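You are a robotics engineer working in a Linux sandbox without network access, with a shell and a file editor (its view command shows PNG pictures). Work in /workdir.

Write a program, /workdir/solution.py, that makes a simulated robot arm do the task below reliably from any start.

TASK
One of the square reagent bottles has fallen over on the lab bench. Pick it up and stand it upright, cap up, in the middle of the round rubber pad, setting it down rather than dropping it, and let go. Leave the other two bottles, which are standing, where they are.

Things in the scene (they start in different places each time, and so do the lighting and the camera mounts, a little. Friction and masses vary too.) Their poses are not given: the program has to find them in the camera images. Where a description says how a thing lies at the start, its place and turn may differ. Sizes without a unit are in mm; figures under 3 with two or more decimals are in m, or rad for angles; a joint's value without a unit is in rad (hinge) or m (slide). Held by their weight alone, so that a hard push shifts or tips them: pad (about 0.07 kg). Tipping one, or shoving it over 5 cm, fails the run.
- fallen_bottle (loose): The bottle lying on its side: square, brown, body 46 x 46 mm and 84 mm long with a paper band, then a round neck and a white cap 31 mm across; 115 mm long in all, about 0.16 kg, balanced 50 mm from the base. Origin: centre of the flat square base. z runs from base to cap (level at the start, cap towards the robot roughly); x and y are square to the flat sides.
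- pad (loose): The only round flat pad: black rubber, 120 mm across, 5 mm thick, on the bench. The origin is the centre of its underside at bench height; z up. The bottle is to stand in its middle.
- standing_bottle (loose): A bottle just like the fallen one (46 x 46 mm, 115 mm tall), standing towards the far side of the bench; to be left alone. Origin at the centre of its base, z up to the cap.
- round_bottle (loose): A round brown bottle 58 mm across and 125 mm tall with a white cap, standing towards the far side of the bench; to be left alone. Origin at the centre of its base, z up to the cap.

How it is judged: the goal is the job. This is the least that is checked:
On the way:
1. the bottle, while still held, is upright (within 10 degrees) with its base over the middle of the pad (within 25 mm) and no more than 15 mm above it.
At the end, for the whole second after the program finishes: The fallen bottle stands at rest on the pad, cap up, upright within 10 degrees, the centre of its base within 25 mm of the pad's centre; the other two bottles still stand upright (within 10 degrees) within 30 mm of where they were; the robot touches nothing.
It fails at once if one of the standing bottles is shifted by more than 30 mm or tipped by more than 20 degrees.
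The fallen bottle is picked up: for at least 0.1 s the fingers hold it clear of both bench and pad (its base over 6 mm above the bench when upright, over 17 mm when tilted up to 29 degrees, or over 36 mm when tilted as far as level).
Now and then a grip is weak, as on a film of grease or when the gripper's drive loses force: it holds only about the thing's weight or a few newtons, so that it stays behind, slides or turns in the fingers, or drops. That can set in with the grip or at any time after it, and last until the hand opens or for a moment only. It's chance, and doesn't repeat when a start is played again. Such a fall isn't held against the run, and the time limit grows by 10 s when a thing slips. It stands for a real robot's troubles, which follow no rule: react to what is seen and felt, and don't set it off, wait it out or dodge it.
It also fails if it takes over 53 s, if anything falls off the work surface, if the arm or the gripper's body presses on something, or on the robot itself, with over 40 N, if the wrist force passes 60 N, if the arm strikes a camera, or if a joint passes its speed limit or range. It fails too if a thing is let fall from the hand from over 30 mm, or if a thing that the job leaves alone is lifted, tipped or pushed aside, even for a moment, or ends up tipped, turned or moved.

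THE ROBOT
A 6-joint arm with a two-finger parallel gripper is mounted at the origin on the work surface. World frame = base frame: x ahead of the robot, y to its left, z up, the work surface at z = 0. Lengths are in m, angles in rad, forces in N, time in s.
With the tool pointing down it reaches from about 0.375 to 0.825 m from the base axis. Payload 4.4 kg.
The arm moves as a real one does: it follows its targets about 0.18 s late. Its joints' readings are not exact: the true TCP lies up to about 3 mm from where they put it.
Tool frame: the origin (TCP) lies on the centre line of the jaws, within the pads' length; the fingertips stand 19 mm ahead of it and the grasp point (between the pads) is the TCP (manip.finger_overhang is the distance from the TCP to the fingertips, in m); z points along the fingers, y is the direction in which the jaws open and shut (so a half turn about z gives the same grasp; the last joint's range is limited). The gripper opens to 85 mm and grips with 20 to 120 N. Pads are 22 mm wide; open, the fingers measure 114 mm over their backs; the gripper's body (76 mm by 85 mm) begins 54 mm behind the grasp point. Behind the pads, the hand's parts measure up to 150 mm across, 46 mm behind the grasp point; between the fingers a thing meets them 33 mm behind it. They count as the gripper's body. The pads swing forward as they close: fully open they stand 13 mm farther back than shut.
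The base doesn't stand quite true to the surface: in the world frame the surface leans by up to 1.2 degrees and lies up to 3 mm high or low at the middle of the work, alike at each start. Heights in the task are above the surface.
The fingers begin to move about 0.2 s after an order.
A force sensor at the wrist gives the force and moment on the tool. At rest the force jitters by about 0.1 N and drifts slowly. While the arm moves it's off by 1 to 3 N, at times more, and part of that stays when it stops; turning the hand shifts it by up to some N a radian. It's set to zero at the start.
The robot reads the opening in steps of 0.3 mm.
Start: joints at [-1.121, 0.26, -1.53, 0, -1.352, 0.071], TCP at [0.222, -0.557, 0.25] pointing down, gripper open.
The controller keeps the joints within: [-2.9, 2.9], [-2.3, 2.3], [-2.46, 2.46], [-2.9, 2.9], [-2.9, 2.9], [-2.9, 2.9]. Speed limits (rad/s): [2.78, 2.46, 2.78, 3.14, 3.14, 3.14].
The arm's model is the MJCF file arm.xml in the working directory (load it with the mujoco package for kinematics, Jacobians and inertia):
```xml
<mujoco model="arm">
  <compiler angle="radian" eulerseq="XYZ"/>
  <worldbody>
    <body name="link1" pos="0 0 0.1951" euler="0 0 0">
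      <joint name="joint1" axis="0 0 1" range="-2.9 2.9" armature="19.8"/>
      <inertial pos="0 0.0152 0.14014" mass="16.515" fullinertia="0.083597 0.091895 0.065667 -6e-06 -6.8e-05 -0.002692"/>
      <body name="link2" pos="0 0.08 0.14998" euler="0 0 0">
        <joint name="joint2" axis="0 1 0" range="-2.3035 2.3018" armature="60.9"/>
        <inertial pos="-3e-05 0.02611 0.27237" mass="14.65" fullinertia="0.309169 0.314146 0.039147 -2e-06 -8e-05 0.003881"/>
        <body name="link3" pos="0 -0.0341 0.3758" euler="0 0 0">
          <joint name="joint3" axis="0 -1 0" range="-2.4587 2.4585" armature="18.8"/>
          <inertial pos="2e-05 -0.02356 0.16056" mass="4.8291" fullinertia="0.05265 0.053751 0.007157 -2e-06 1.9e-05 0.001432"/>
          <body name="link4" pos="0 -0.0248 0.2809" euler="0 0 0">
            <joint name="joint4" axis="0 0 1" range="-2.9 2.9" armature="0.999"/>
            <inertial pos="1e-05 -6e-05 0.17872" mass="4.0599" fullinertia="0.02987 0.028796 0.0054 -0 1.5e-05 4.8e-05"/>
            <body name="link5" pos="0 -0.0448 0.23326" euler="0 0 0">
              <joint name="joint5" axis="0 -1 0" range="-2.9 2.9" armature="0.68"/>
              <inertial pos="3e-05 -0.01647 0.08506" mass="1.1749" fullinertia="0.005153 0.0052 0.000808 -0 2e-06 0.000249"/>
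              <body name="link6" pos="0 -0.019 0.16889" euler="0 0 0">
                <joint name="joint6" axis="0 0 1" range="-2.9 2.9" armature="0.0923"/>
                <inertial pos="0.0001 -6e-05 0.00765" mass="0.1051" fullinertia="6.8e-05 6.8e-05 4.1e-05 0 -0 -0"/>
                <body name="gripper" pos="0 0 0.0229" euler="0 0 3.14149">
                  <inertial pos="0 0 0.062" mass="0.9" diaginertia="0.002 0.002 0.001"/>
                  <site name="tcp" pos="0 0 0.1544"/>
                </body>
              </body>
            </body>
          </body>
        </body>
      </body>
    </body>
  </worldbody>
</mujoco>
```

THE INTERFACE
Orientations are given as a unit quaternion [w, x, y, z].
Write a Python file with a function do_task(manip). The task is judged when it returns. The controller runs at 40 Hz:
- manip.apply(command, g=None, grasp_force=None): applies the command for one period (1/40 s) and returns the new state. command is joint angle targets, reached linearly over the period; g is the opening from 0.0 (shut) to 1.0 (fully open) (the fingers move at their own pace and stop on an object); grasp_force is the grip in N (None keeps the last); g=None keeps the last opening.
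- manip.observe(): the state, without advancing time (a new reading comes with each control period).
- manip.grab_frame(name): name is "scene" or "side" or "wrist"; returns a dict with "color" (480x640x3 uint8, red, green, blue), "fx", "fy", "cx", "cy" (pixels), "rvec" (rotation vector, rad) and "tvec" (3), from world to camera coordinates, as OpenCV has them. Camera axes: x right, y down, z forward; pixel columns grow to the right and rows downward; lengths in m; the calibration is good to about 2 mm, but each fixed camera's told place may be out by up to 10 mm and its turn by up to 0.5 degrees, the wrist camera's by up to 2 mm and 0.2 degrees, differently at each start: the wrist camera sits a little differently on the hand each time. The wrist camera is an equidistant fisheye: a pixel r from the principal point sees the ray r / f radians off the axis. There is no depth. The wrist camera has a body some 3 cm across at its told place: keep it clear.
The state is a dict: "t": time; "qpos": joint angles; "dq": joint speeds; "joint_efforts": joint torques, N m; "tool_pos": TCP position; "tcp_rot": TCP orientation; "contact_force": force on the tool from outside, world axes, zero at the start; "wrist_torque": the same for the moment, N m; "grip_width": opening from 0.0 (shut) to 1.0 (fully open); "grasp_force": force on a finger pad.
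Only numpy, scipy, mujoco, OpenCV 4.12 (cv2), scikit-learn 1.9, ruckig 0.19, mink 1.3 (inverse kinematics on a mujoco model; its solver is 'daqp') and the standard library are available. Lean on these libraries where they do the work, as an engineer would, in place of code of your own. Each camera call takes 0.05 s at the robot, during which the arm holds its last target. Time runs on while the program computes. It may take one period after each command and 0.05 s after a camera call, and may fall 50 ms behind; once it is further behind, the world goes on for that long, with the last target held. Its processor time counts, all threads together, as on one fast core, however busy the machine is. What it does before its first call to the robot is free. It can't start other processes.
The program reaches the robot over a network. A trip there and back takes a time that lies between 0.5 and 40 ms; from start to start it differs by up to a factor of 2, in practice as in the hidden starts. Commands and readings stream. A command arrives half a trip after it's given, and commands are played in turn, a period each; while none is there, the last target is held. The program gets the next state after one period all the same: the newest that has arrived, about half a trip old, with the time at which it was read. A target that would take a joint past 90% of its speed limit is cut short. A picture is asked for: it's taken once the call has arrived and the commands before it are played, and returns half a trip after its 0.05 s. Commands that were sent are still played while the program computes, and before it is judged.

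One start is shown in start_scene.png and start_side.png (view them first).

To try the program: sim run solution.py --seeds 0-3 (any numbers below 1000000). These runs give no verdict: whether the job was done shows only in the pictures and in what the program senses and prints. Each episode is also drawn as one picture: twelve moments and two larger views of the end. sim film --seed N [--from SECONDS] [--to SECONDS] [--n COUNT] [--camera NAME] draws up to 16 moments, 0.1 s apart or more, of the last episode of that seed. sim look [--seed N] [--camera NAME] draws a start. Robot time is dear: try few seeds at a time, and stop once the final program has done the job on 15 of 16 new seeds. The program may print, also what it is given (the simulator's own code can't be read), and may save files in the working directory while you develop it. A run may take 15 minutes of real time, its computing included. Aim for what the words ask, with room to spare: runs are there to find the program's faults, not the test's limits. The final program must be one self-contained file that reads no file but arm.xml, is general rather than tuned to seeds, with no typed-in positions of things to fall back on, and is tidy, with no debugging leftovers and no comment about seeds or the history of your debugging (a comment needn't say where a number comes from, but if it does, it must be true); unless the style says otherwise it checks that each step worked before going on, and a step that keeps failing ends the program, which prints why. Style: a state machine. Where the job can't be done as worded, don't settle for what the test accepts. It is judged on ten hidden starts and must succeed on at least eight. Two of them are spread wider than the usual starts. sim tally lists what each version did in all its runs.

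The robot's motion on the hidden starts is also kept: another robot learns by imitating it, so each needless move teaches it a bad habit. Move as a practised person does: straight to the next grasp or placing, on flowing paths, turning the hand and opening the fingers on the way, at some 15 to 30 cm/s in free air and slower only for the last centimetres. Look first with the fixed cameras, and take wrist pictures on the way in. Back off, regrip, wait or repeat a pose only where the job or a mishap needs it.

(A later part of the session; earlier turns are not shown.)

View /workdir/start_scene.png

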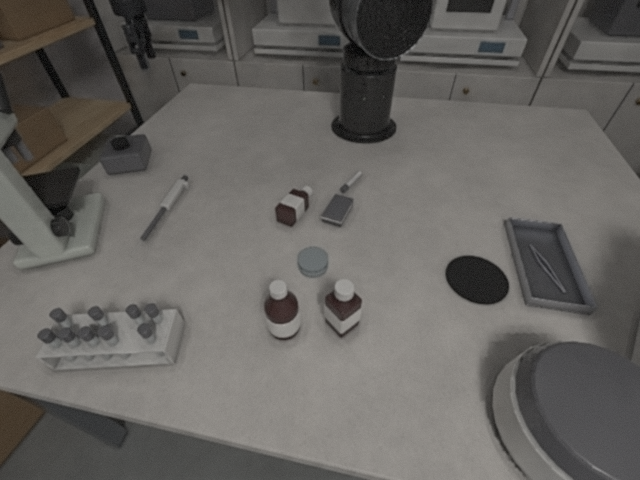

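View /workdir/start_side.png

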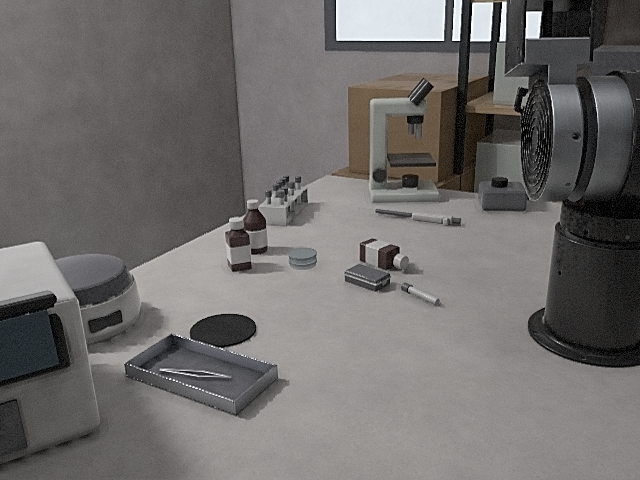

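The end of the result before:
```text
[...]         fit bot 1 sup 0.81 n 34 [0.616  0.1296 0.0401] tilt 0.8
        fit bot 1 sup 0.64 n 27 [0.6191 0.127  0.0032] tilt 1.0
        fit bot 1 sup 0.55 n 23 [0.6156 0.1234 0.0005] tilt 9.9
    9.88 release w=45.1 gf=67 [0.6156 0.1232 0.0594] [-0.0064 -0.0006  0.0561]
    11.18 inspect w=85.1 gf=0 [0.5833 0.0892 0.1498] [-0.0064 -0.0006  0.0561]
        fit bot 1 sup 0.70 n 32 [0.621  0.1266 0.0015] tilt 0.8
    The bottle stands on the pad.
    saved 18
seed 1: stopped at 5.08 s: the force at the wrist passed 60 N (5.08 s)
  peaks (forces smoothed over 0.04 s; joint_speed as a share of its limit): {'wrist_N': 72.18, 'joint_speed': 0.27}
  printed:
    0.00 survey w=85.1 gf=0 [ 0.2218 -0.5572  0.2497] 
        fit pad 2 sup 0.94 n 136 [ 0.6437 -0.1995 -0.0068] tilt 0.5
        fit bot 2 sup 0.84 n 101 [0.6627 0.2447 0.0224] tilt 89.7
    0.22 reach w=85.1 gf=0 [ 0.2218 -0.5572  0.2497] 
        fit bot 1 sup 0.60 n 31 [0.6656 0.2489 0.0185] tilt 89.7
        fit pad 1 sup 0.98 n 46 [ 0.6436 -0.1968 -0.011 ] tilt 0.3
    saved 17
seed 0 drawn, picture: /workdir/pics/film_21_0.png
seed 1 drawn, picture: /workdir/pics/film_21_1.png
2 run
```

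```bash
cd /workdir; cat > dev/show.py <<'E'
import pickle,sys
exec(open('solution.py').read())
np.set_printoptions(precision=1,suppress=True,linewidth=170)
d=pickle.load(open(f'data/run_{sys.argv[1]}.pkl','rb'));A=Arm()
a,b=float(sys.argv[2]),float(sys.argv[3]);k=int(sys.argv[4]) if len(sys.argv)>4 else 1
for q,g,s,n in d['log'][::k]:
    if a<=s['t']<=b: print('%.3f'%s['t'],n,A.tool(q)[:3,3]*1000,s['tool_pos']*1000,s['contact_force'],'%.1f %.0f'%(s['grip_width']*85,s['grasp_force']))
E
python dev/show.py 17 4.2 6; python dev/show.py 18 3.3 5 2;  python dev/show.py 18 8 10.5
```

View /workdir/pics/film_21_0.png

View /workdir/pics/film_21_1.png

```text
4.217 reach [609.9 264.8 136. ] [606.  258.5 138.6] [-0.4  5.3  2.2] 64.1 0
4.242 reach [610.2 265.3 135. ] [606.7 259.4 138.9] [-0.4  5.5  2.2] 64.1 0
4.267 reach [610.5 265.9 133.9] [607.3 260.3 139.2] [-0.3  5.3  2.5] 64.1 0
4.292 reach [610.8 266.4 132.5] [607.9 261.1 139.4] [-0.5  5.5  2.4] 64.1 0
4.317 reach [611.1 266.9 130.8] [608.5 262.  139.5] [-0.3  5.2  2.4] 64.1 0
4.342 reach [611.4 267.3 129. ] [609.1 262.9 139.6] [-0.5  5.2  2.6] 64.1 0
4.367 reach [611.6 267.7 127. ] [609.7 263.8 139.4] [-0.4  5.1  3.2] 64.1 0
4.392 reach [611.8 268.1 124.7] [610.3 264.7 139.1] [-0.7  5.3  3.1] 64.1 0
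4.417 reach [611.9 268.3 122.3] [610.9 265.5 138.6] [-0.3  5.1  3.1] 64.1 0
4.442 reach [612.  268.5 119.7] [611.4 266.3 137.7] [-0.5  5.2  3.1] 64.1 0
4.467 reach [612.1 268.6 116.8] [611.8 267.  136.6] [-0.4  5.6  2.8] 64.1 0
4.492 reach [612.2 268.7 113.8] [612.2 267.5 135.1] [-0.4  5.9  3.2] 64.1 0
4.517 reach [612.2 268.8 110.6] [612.4 267.9 133.2] [0.1 5.8 3.2] 64.1 0
4.542 reach [612.2 268.8 107.1] [612.6 268.  131. ] [-0.1  5.7  3.3] 64.1 0
4.567 reach [612.2 268.8 103.5] [612.5 267.9 128.5] [-0.2  5.   3.1] 64.1 0
4.592 reach [612.2 268.8  99.6] [612.5 268.  125.7] [-0.5  4.9  3.1] 64.1 0
4.617 reach [612.2 268.8  95.7] [612.6 268.3 122.6] [-0.3  5.3  2.8] 64.1 0
4.642 reach [612.2 268.8  91.6] [612.8 268.7 119.4] [-0.   5.2  2.6] 64.1 0
4.667 reach [612.2 268.8  87.4] [613.1 269.1 116.3] [-0.3  5.   2.1] 64.1 0
4.692 reach [612.2 268.8  83.2] [613.6 269.6 113.3] [-0.2  4.8  2. ] 64.1 0
4.717 reach [612.2 268.8  79. ] [614.1 270.1 110.2] [-0.3  5.   2.4] 64.1 0
4.742 reach [612.2 268.8  74.7] [614.7 270.6 107.2] [0.  5.2 2.5] 64.1 0
4.767 reach [612.2 268.8  70.6] [615.3 271.3 104.2] [-0.1  5.5  2.8] 64.1 0
4.792 reach [612.2 268.8  66.4] [615.7 271.8 100.9] [-0.6  5.4  3.1] 64.1 0
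4.817 reach [612.2 268.8  62.4] [616.  272.3  97.4] [-0.3  5.7  2.7] 64.1 0
4.842 reach [612.2 268.8  58.5] [616.1 272.6  93.7] [-0.1  5.6  2.7] 64.1 0
4.867 reach [612.2 268.8  54.7] [616.  272.9  89.7] [-0.1  5.6  2.6] 64.1 0
4.892 reach [612.2 268.8  51.1] [615.9 273.1  85.7] [-0.2  5.5  2.4] 64.1 0
4.917 reach [612.2 268.8  47.8] [615.6 273.3  81.5] [-0.6  5.6  2.2] 64.1 0
4.942 reach [612.2 268.8  44.6] [615.3 273.5  77.2] [-0.3  5.4  2.7] 64.1 0
4.967 reach [612.2 268.8  41.8] [614.9 273.7  72.9] [-0.7  4.7  2.5] 64.1 0
4.992 reach [612.2 268.8  39.1] [614.6 273.9  68.6] [-0.9  5.   2.8] 64.1 0
5.017 reach [612.2 268.8  36.7] [614.2 274.2  64.5] [-0.7  5.   2.8] 64.1 0
5.042 reach [612.2 268.8  34.5] [613.8 274.4  60.4] [-2.8  6.2 11.3] 64.1 6
3.317 reach [ 522.8 -146.5   93.3] [ 523.6 -144.7  121.5] [-7.8 -5.4 -3.1] 64.1 0
3.367 reach [ 522.8 -146.5   85.1] [ 524.  -145.3  116.2] [-8.3 -5.4 -3.1] 64.1 0
3.417 reach [ 522.8 -146.5   76.7] [ 524.2 -145.5  110.1] [-8.8 -4.7 -3.1] 64.1 0
3.467 reach [ 522.8 -146.5   68.2] [ 524.6 -145.7  103.5] [-8.5 -4.4 -3.5] 64.1 0
3.517 reach [ 522.8 -146.5   60.1] [ 525.  -145.9   96.4] [-8.  -4.3 -3.8] 64.1 0
3.567 reach [ 522.8 -146.5   52.4] [ 525.2 -145.9   88.6] [-8.2 -5.3 -3.3] 64.1 0
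3.617 reach [ 522.8 -146.5   45.5] [ 525.1 -145.9   80.3] [-8.4 -4.8 -4. ] 64.1 0
3.667 reach [ 522.8 -146.5   39.4] [ 524.6 -145.7   71.6] [-8.3 -4.7 -3.7] 64.1 0
3.717 reach [ 522.8 -146.5   34.3] [ 523.8 -145.5   62.7] [-8.4 -4.7 -3.7] 64.1 0
3.767 reach [ 522.8 -146.5   30.2] [ 522.6 -145.    53.9] [-8.1 -4.9 -3.5] 64.1 0
3.817 reach [ 522.8 -146.5   27. ] [ 521.4 -144.6   45.6] [-7.6 -4.4 -3.9] 64.1 0
3.867 reach [ 522.8 -146.5   24.8] [ 520.6 -144.3   38.5] [-8.1 -4.4 -4.2] 64.1 0
3.917 reach [ 522.8 -146.5   23.4] [ 520.2 -144.2   32.5] [-8.3 -4.3 -4.5] 64.1 0
3.967 reach [ 522.8 -146.5   22.7] [ 520.1 -144.2   28. ] [-8.5 -4.5 -4.2] 64.1 0
4.017 reach [ 522.8 -146.5   22.5] [ 520.4 -144.5   24.7] [-8.7 -4.1 -3.9] 64.1 0
4.067 reach [ 522.8 -146.5   22.5] [ 520.8 -144.8   22.8] [-8.4 -4.4 -3.4] 64.1 0
4.117 grip [ 522.8 -146.5   22.5] [ 521.4 -145.2   22.1] [-8.2 -4.8 -3.9] 64.1 0
4.167 grip [ 522.8 -146.5   22.5] [ 522.1 -145.7   22.2] [-8.5 -4.8 -3.7] 64.1 0
4.217 grip [ 522.8 -146.5   22.5] [ 522.5 -146.    22.4] [-7.9 -4.6 -3.3] 64.1 0
4.267 grip [ 522.8 -146.5   22.5] [ 522.7 -146.1   22.5] [-8.2 -4.6 -3.5] 64.1 0
4.317 grip [ 522.8 -146.5   22.5] [ 522.8 -146.2   22.6] [-8.2 -4.3 -3.7] 63.4 0
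4.367 grip [ 522.8 -146.5   22.5] [ 522.9 -146.3   22.6] [-8.2 -4.4 -3.9] 57.2 0
4.417 grip [ 522.8 -146.5   22.5] [ 522.9 -146.4   22.6] [-8.2 -4.3 -3.7] 49.6 0
4.467 grip [ 522.8 -146.5   22.5] [ 523.1 -146.6   22.8] [-12.2  -1.5  21.7] 45.1 60
4.517 grip [ 522.8 -146.5   22.5] [ 523.2 -146.6   22.9] [-10.   -4.1   0. ] 45.1 60
4.567 carry [ 522.8 -146.5   22.5] [ 523.2 -146.6   22.9] [-9.3 -4.4 -1.8] 45.1 61
4.617 carry [ 522.8 -146.5   22.8] [ 523.3 -146.6   22.9] [-9.4 -4.5 -1.9] 45.1 61
4.667 carry [ 522.8 -146.5   24. ] [ 523.3 -146.7   22.9] [-9.3 -4.5 -1.9] 45.1 61
4.717 carry [ 522.8 -146.5   26.6] [ 523.2 -146.6   22.9] [-9.3 -4.2 -1.8] 45.1 61
4.767 carry [ 522.8 -146.5   31.3] [ 523.2 -146.6   22.9] [-9.4 -4.4 -1.9] 45.1 61
4.817 carry [ 522.8 -146.5   38.3] [ 523.3 -146.7   23. ] [-8.5 -4.4 -6. ] 45.1 61
4.867 carry [ 522.8 -146.5   47.4] [ 523.7 -146.9   23.8] [-8.4 -4.1 -6.1] 45.1 61
4.917 carry [ 522.8 -146.5   57.9] [ 523.9 -147.1   25.8] [-7.8 -4.6 -6.3] 45.1 61
4.967 carry [ 522.8 -146.4   69.4] [ 523.5 -146.7   29.5] [-8.5 -4.2 -6.6] 45.1 61
8.008 set_down [614.8 122.6  95. ] [613.5 123.8  92.4] [ 4.8 -9.6  5.2] 45.1 61
8.033 set_down [614.7 122.7  95. ] [613.6 123.6  92.5] [ 4.9 -9.7  5.1] 45.1 61
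8.058 set_down [614.7 122.7  95. ] [613.7 123.5  92.6] [ 5.1 -9.4  4.9] 45.1 61
8.083 set_down [614.6 122.7  95. ] [613.8 123.4  92.6] [ 5.1 -9.3  4.9] 45.1 61
8.108 set_down [614.5 122.7  95. ] [613.9 123.3  92.8] [ 5.1 -9.4  5. ] 45.1 61
8.133 set_down [614.4 122.7  95. ] [614.  123.2  93. ] [ 4.9 -9.5  4.7] 45.1 61
8.158 set_down [614.3 122.8  95. ] [614.2 123.1  93.3] [ 4.8 -9.5  5. ] 45.1 61
8.183 set_down [614.2 122.8  94.9] [614.4 123.   93.6] [ 4.9 -9.4  5. ] 45.1 61
8.208 set_down [614.2 122.8  94.7] [614.6 122.9  94. ] [ 4.6 -9.2  5.3] 45.1 61
8.233 set_down [614.1 122.8  94.3] [614.8 122.9  94.4] [ 4.9 -9.4  5.3] 45.1 61
8.258 set_down [614.  122.9  93.9] [615.1 122.8  94.8] [ 5.2 -9.5  5.1] 45.1 61
8.283 set_down [613.9 122.9  93.2] [615.4 122.7  95.2] [ 4.9 -9.4  4.9] 45.1 61
8.308 set_down [613.9 122.9  92.4] [615.6 122.6  95.6] [ 4.7 -9.6  5.2] 45.1 61
8.333 set_down [613.9 122.9  91.3] [615.9 122.5  96. ] [  4.9 -10.    5.3] 45.1 61
8.358 set_down [613.8 122.9  90. ] [616.1 122.4  96.3] [ 4.8 -9.9  5.2] 45.1 61
8.383 set_down [613.8 122.9  88.5] [616.4 122.4  96.6] [ 4.4 -9.4  5.1] 45.1 61
8.408 set_down [613.8 122.9  86.9] [616.7 122.3  97. ] [ 4.6 -9.5  5.1] 45.1 61
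8.433 set_down [613.8 122.9  85.2] [617.  122.2  97.3] [ 4.4 -9.7  5.1] 45.1 61
8.458 set_down [613.8 122.9  83.4] [617.3 122.1  97.7] [ 4.8 -9.3  5.5] 45.1 61
8.483 set_down [613.8 122.9  81.6] [617.7 122.   98. ] [ 4.9 -9.6  5.7] 45.1 61
8.508 set_down [613.8 122.9  79.7] [617.9 121.9  98.1] [ 4.9 -9.1  5.6] 45.1 61
8.533 set_down [613.8 122.9  77.8] [618.1 121.9  97.7] [ 5.  -9.2  5.8] 45.1 61
8.558 set_down [613.8 122.9  76. ] [618.1 121.9  97. ] [ 5.1 -9.5  6.1] 45.1 61
8.583 set_down [613.8 122.9  74.2] [617.9 122.   95.9] [ 5.1 -9.3  5.7] 45.1 61
8.608 set_down [613.8 122.9  72.6] [617.6 122.   94.2] [  5.  -10.    5.6] 45.1 61
8.633 set_down [613.8 122.9  71. ] [617.  122.2  92.1] [  5.2 -10.2   5.4] 45.1 61
8.658 set_down [613.8 122.9  69.6] [616.3 122.4  89.7] [  5.1 -10.3   5.3] 45.1 61
8.683 set_down [613.8 122.9  68.4] [615.5 122.6  86.8] [ 5.1 -9.8  5.3] 45.1 61
8.708 set_down [613.8 122.9  67.4] [614.5 122.8  83.7] [  5.1 -10.2   6.1] 45.1 61
8.733 set_down [613.8 122.9  66.6] [613.4 123.   80.5] [ 5.3 -9.2  5.5] 45.1 61
8.758 set_down [613.8 122.9  66. ] [612.5 123.2  77.3] [ 5.6 -9.1  5.1] 45.1 61
8.783 set_down [613.8 122.9  65.6] [611.7 123.4  74.2] [ 5.5 -9.3  4.8] 45.1 61
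8.808 set_down [613.8 122.9  65.3] [611.  123.6  71.3] [ 4.8 -9.4  4.4] 45.1 61
8.833 set_down [613.8 122.9  65.2] [610.6 123.6  68.7] [ 4.5 -9.3  4.2] 45.1 61
8.858 set_down [613.8 122.9  65. ] [610.3 123.7  66.4] [ 4.4 -9.5  3.9] 45.1 61
8.883 set_down [613.8 122.9  64.9] [610.2 123.7  64.5] [ 4.6 -9.4  4.2] 45.1 61
8.908 set_down [613.8 122.9  64.8] [610.2 123.7  63. ] [ 4.7 -9.8  4.6] 45.1 61
8.933 set_down [613.8 122.9  64.7] [610.3 123.6  61.9] [ 4.2 -9.5  4.5] 45.1 61
8.958 set_down [613.8 122.9  64.5] [610.5 123.6  61.1] [ 4.8 -9.8  4.5] 45.1 61
8.983 set_down [613.8 122.9  64.3] [610.7 123.5  60.7] [ 4.6 -9.7  4.9] 45.1 61
9.008 set_down [613.8 122.9  64. ] [611.1 123.4  60.7] [ 4.8 -9.5  4.8] 45.1 61
9.033 set_down [613.8 122.9  63.8] [611.4 123.4  60.9] [ 4.8 -9.9  5.3] 45.1 61
9.058 set_down [613.8 122.9  63.5] [611.8 123.3  61.2] [ 4.8 -9.7  5.3] 45.1 61
9.083 set_down [613.8 122.9  63.2] [612.  123.3  61.5] [ 4.6 -9.7  5.3] 45.1 61
9.108 set_down [613.8 122.9  62.9] [612.2 123.3  61.6] [ 4.6 -9.6  5.1] 45.1 61
9.133 set_down [613.8 122.9  62.6] [612.3 123.3  61.8] [ 4.9 -9.5  5.2] 45.1 61
9.158 set_down [613.8 122.9  62.3] [612.5 123.3  61.9] [ 4.9 -9.4  5.1] 45.1 61
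9.183 set_down [613.8 122.9  62. ] [612.6 123.3  62. ] [ 4.7 -9.5  5.2] 45.1 61
9.208 set_down [613.8 122.9  61.7] [612.7 123.3  62.1] [ 4.5 -9.8  4.9] 45.1 61
9.233 set_down [613.8 122.9  61.4] [612.9 123.3  62.3] [ 4.6 -9.4  5. ] 45.1 61
9.258 set_down [613.8 122.9  61.1] [613.1 123.2  62.5] [ 4.6 -9.5  5.2] 45.1 61
9.283 set_down [613.8 122.9  60.8] [613.3 123.2  62.6] [ 4.8 -9.5  5.2] 45.1 61
9.308 set_down [613.8 122.9  60.5] [613.6 123.1  62.9] [ 4.8 -9.8  5.1] 45.1 61
9.333 set_down [613.8 122.9  60.2] [613.8 123.   63.1] [ 4.9 -9.3  5. ] 45.1 61
9.358 set_down [613.8 122.9  59.9] [614.1 122.9  63.3] [ 4.9 -9.1  5. ] 45.1 61
9.383 set_down [613.8 122.9  59.6] [614.4 122.8  63.5] [ 5.  -9.3  5. ] 45.1 61
9.408 set_down [613.8 122.9  59.3] [614.7 122.8  63.8] [ 4.6 -9.4  5.3] 45.1 61
9.433 set_down [613.8 122.9  59. ] [615.  122.7  64. ] [ 4.8 -9.5  5.3] 45.1 61
9.458 set_down [613.8 122.9  58.7] [615.2 122.6  64.2] [ 4.8 -9.5  5.3] 45.1 61
9.483 set_down [613.8 122.9  58.4] [615.5 122.5  64.3] [ 4.9 -9.6  5.3] 45.1 61
9.508 set_down [613.8 122.9  58.1] [615.6 122.5  64.2] [ 4.9 -9.4  5.1] 45.1 61
9.533 set_down [613.8 122.9  57.8] [615.7 122.5  64.1] [ 5.1 -9.6  5.1] 45.1 61
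9.558 set_down [613.8 122.9  57.5] [615.7 122.4  63.7] [ 5.1 -9.3  5.4] 45.1 61
9.583 set_down [613.8 122.9  57.2] [615.6 122.5  63.3] [ 4.9 -9.6  5.4] 45.1 61
9.608 set_down [613.8 122.9  56.9] [615.5 122.5  62.7] [ 5.3 -9.7  5.6] 45.1 61
9.633 set_down [613.8 122.9  56.6] [615.3 122.5  62. ] [ 5.2 -9.6  5.4] 45.1 61
9.658 set_down [613.8 122.9  56.3] [615.1 122.6  61.3] [ 5.  -9.9  5.4] 45.1 61
9.683 set_down [613.8 122.9  56. ] [614.8 122.7  60.5] [ 5.  -9.7  5.3] 45.1 61
9.708 set_down [613.8 122.9  55.7] [614.6 122.7  59.7] [ 4.7 -9.6  5. ] 45.1 61
9.733 set_down [613.8 122.9  55.4] [614.7 122.8  59.5] [  0.2 -24.2  35.6] 45.1 64
9.758 set_down [614.7 122.8  59.5] [614.9 123.   59.5] [-10.3 -32.6  45.8] 45.1 66
9.783 set_down [614.7 122.8  59.5] [615.2 123.   59.5] [-21.5 -34.2  54.7] 45.1 67
9.908 release [614.7 122.8  59.5] [615.6 123.1  59.4] [-22.  -26.7  53.4] 45.1 67
9.933 release [614.7 122.8  59.5] [615.6 123.1  59.4] [-22.1 -26.5  53.2] 45.1 67
9.958 release [614.7 122.8  59.5] [615.6 123.1  59.4] [-21.8 -26.7  53.4] 45.1 67
9.983 release [614.7 122.8  59.5] [615.6 123.1  59.4] [-21.9 -26.5  53.3] 45.1 67
10.008 release [614.7 122.8  59.5] [615.6 123.1  59.4] [-21.9 -26.6  53.5] 45.1 67
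10.033 release [614.7 122.8  59.5] [615.6 123.1  59.4] [-21.8 -26.5  53.3] 45.1 67
10.058 release [614.7 122.8  59.5] [615.6 123.1  59.4] [-21.6 -26.4  53.5] 45.1 67
10.083 release [614.7 122.8  59.5] [615.6 123.1  59.4] [-21.9 -26.4  53.3] 45.1 67
10.108 release [614.7 122.8  59.5] [615.6 123.1  59.4] [-22.2 -26.5  53.4] 45.1 67
10.133 release [614.7 122.8  59.5] [615.6 123.1  59.4] [ -1.3 -16.1  26.6] 45.5 21
10.158 release [614.7 122.8  59.5] [615.5 123.1  59.1] [  3.4 -10.    5.6] 48.6 0
10.183 release [614.7 122.8  59.5] [615.5 123.1  59.2] [ 5.1 -9.8  7.4] 52.0 0
10.208 release [614.7 122.8  59.5] [615.5 123.1  59.2] [ 4.7 -9.6  7.1] 55.8 0
10.233 release [614.7 122.8  59.5] [615.5 123.1  59.2] [ 4.6 -9.6  7.1] 59.2 0
10.258 release [614.7 122.8  59.5] [615.5 123.1  59.2] [ 4.8 -9.6  7.3] 63.0 0
10.283 release [614.7 122.8  59.6] [615.5 123.1  59.2] [ 5.  -9.4  7. ] 66.5 0
10.308 release [614.6 122.7  59.8] [615.5 123.1  59.2] [ 4.9 -9.8  7. ] 69.9 0
10.333 release [614.5 122.6  60.1] [615.5 123.1  59.2] [ 4.9 -9.6  7. ] 73.4 0
10.358 release [614.2 122.4  60.6] [615.5 123.1  59.2] [ 4.9 -9.8  7.2] 76.8 0
10.383 release [613.8 122.1  61.5] [615.5 123.1  59.2] [ 4.7 -9.7  7.1] 79.9 0
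10.408 release [613.3 121.7  62.6] [615.5 123.1  59.2] [ 4.6 -9.6  7. ] 83.0 0
10.433 release [612.6 121.1  64.1] [615.6 123.1  59.3] [ 4.9 -9.8  6.9] 84.7 0
10.458 release [611.8 120.4  66.1] [615.7 123.1  59.5] [ 4.8 -9.6  6.9] 85.1 0
10.483 release [610.7 119.5  68.5] [615.9 122.9  59.8] [ 5.1 -9.3  7.1] 85.1 0
```

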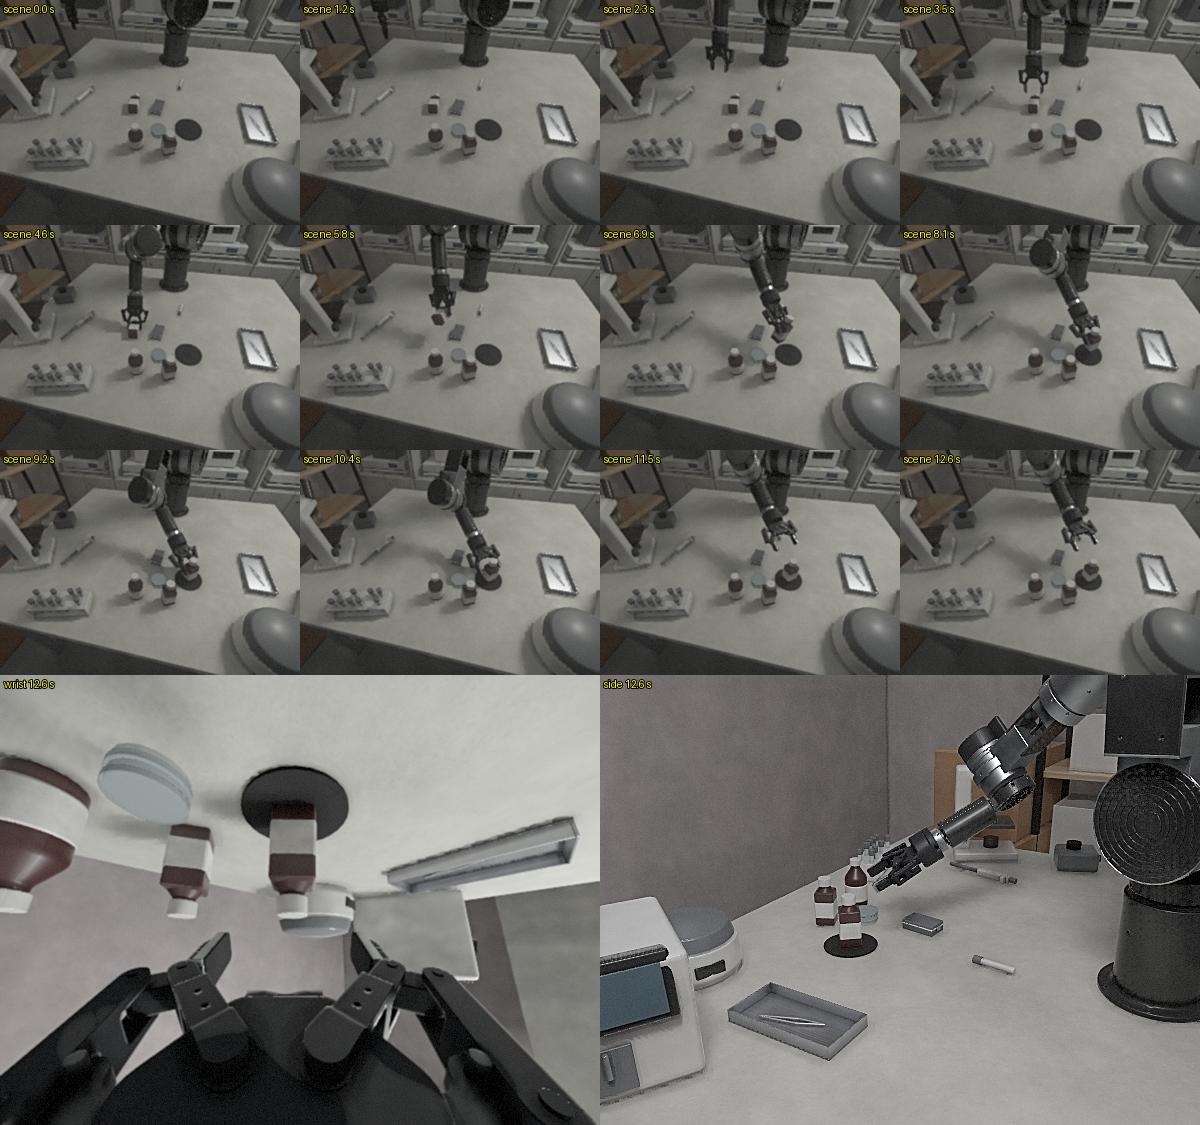

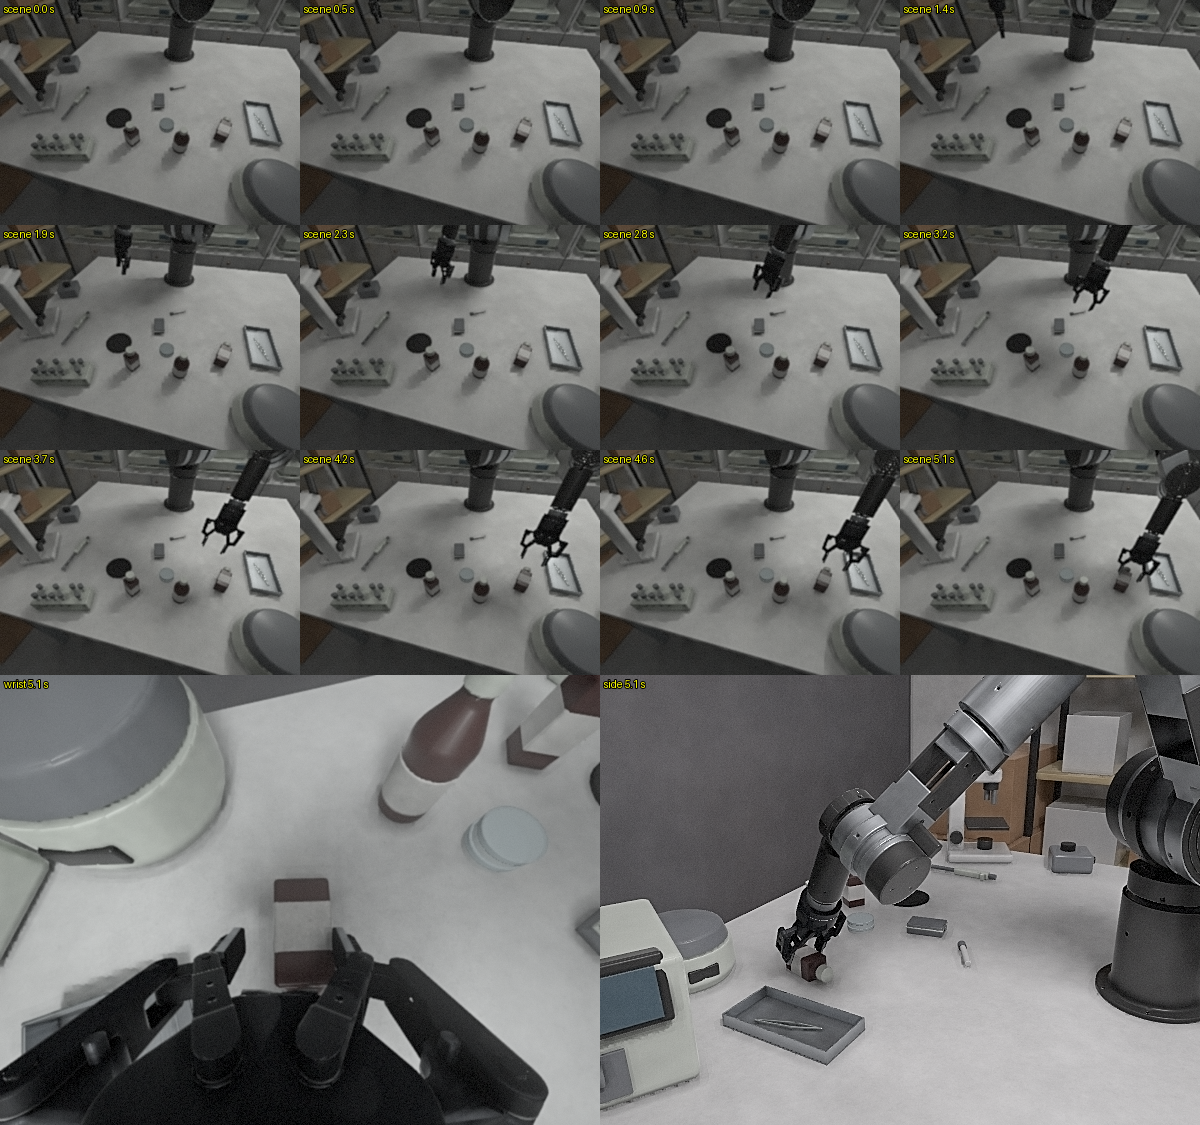

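```bash
cd /workdir; python -c "import matplotlib" ; cat > dev/plot.py <<'E'
import pickle,sys,numpy as np,cv2
def plot(series,W=1800,H=230,t0=None,t1=None):
    out=[]
    for title,ls in series:
        im=np.full((H,W,3),255,'u1');lo=min(np.min(y) for _,y in ls);hi=max(np.max(y) for _,y in ls)+1e-9
        a=min(t[0] for t,_ in ls);b=max(t[-1] for t,_ in ls)
        X=lambda t:(t-a)/(b-a)*(W-10)+5;Y=lambda y:H-8-(y-lo)/(hi-lo)*(H-16)
        for t in np.arange(np.ceil(a),b): cv2.line(im,(int(X(t)),0),(int(X(t)),H),(220,220,220));cv2.putText(im,'%d'%t,(int(X(t)),H-3),0,.4,(0,0,0))
        cv2.line(im,(0,int(Y(0))),(W,int(Y(0))),(180,180,180))
        for (t,y),c in zip(ls,[(200,0,0),(0,0,220),(0,150,0),(150,0,150)]): cv2.polylines(im,[np.int32(np.c_[X(t),Y(y)]*8)],False,c,1,16,3)
        cv2.putText(im,'%s [%.4g, %.4g]'%(title,lo,hi),(5,14),0,.5,(0,0,0));im[-1]=0;out.append(im)
    cv2.imwrite('dev/a.png',np.vstack(out))
def load(k):
    L=pickle.load(open(f'data/run_{k}.pkl','rb'))['log']
    return (np.array([s['t'] for _,_,s,_ in L]),np.array([q for q,*_ in L]),*[np.array([s[n] for _,_,s,_ in L]) for n in('qpos','dq','joint_efforts','contact_force','tool_pos')])
if __name__=='__main__':
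    import mujoco
    m=mujoco.MjModel.from_xml_path('arm.xml');d=mujoco.MjData(m)
    t,c,q,dq,e,F,p=load(sys.argv[1]);G=[]
    for x in q: d.qpos[:]=x;mujoco.mj_forward(m,d);G.append(d.qfrc_bias.copy())
    e=e-G;S=[]
    for j in range(3):
        cd=np.interp(t-.2,t,c[:,j])
        S+=[(f'j{j+1} vel cmd/act',[(t,np.gradient(c[:,j],t)),(t,dq[:,j])]),(f'j{j+1} err mrad, effort',[(t,(cd-q[:,j])*1000),(t,e[:,j])])]
    plot(S)
E
python dev/plot.py 18
```

View /workdir/dev/a.png

```text
Traceback (most recent call last):
  File "<string>", line 1, in <module>
    import matplotlib
ModuleNotFoundError: No module named 'matplotlib'
```

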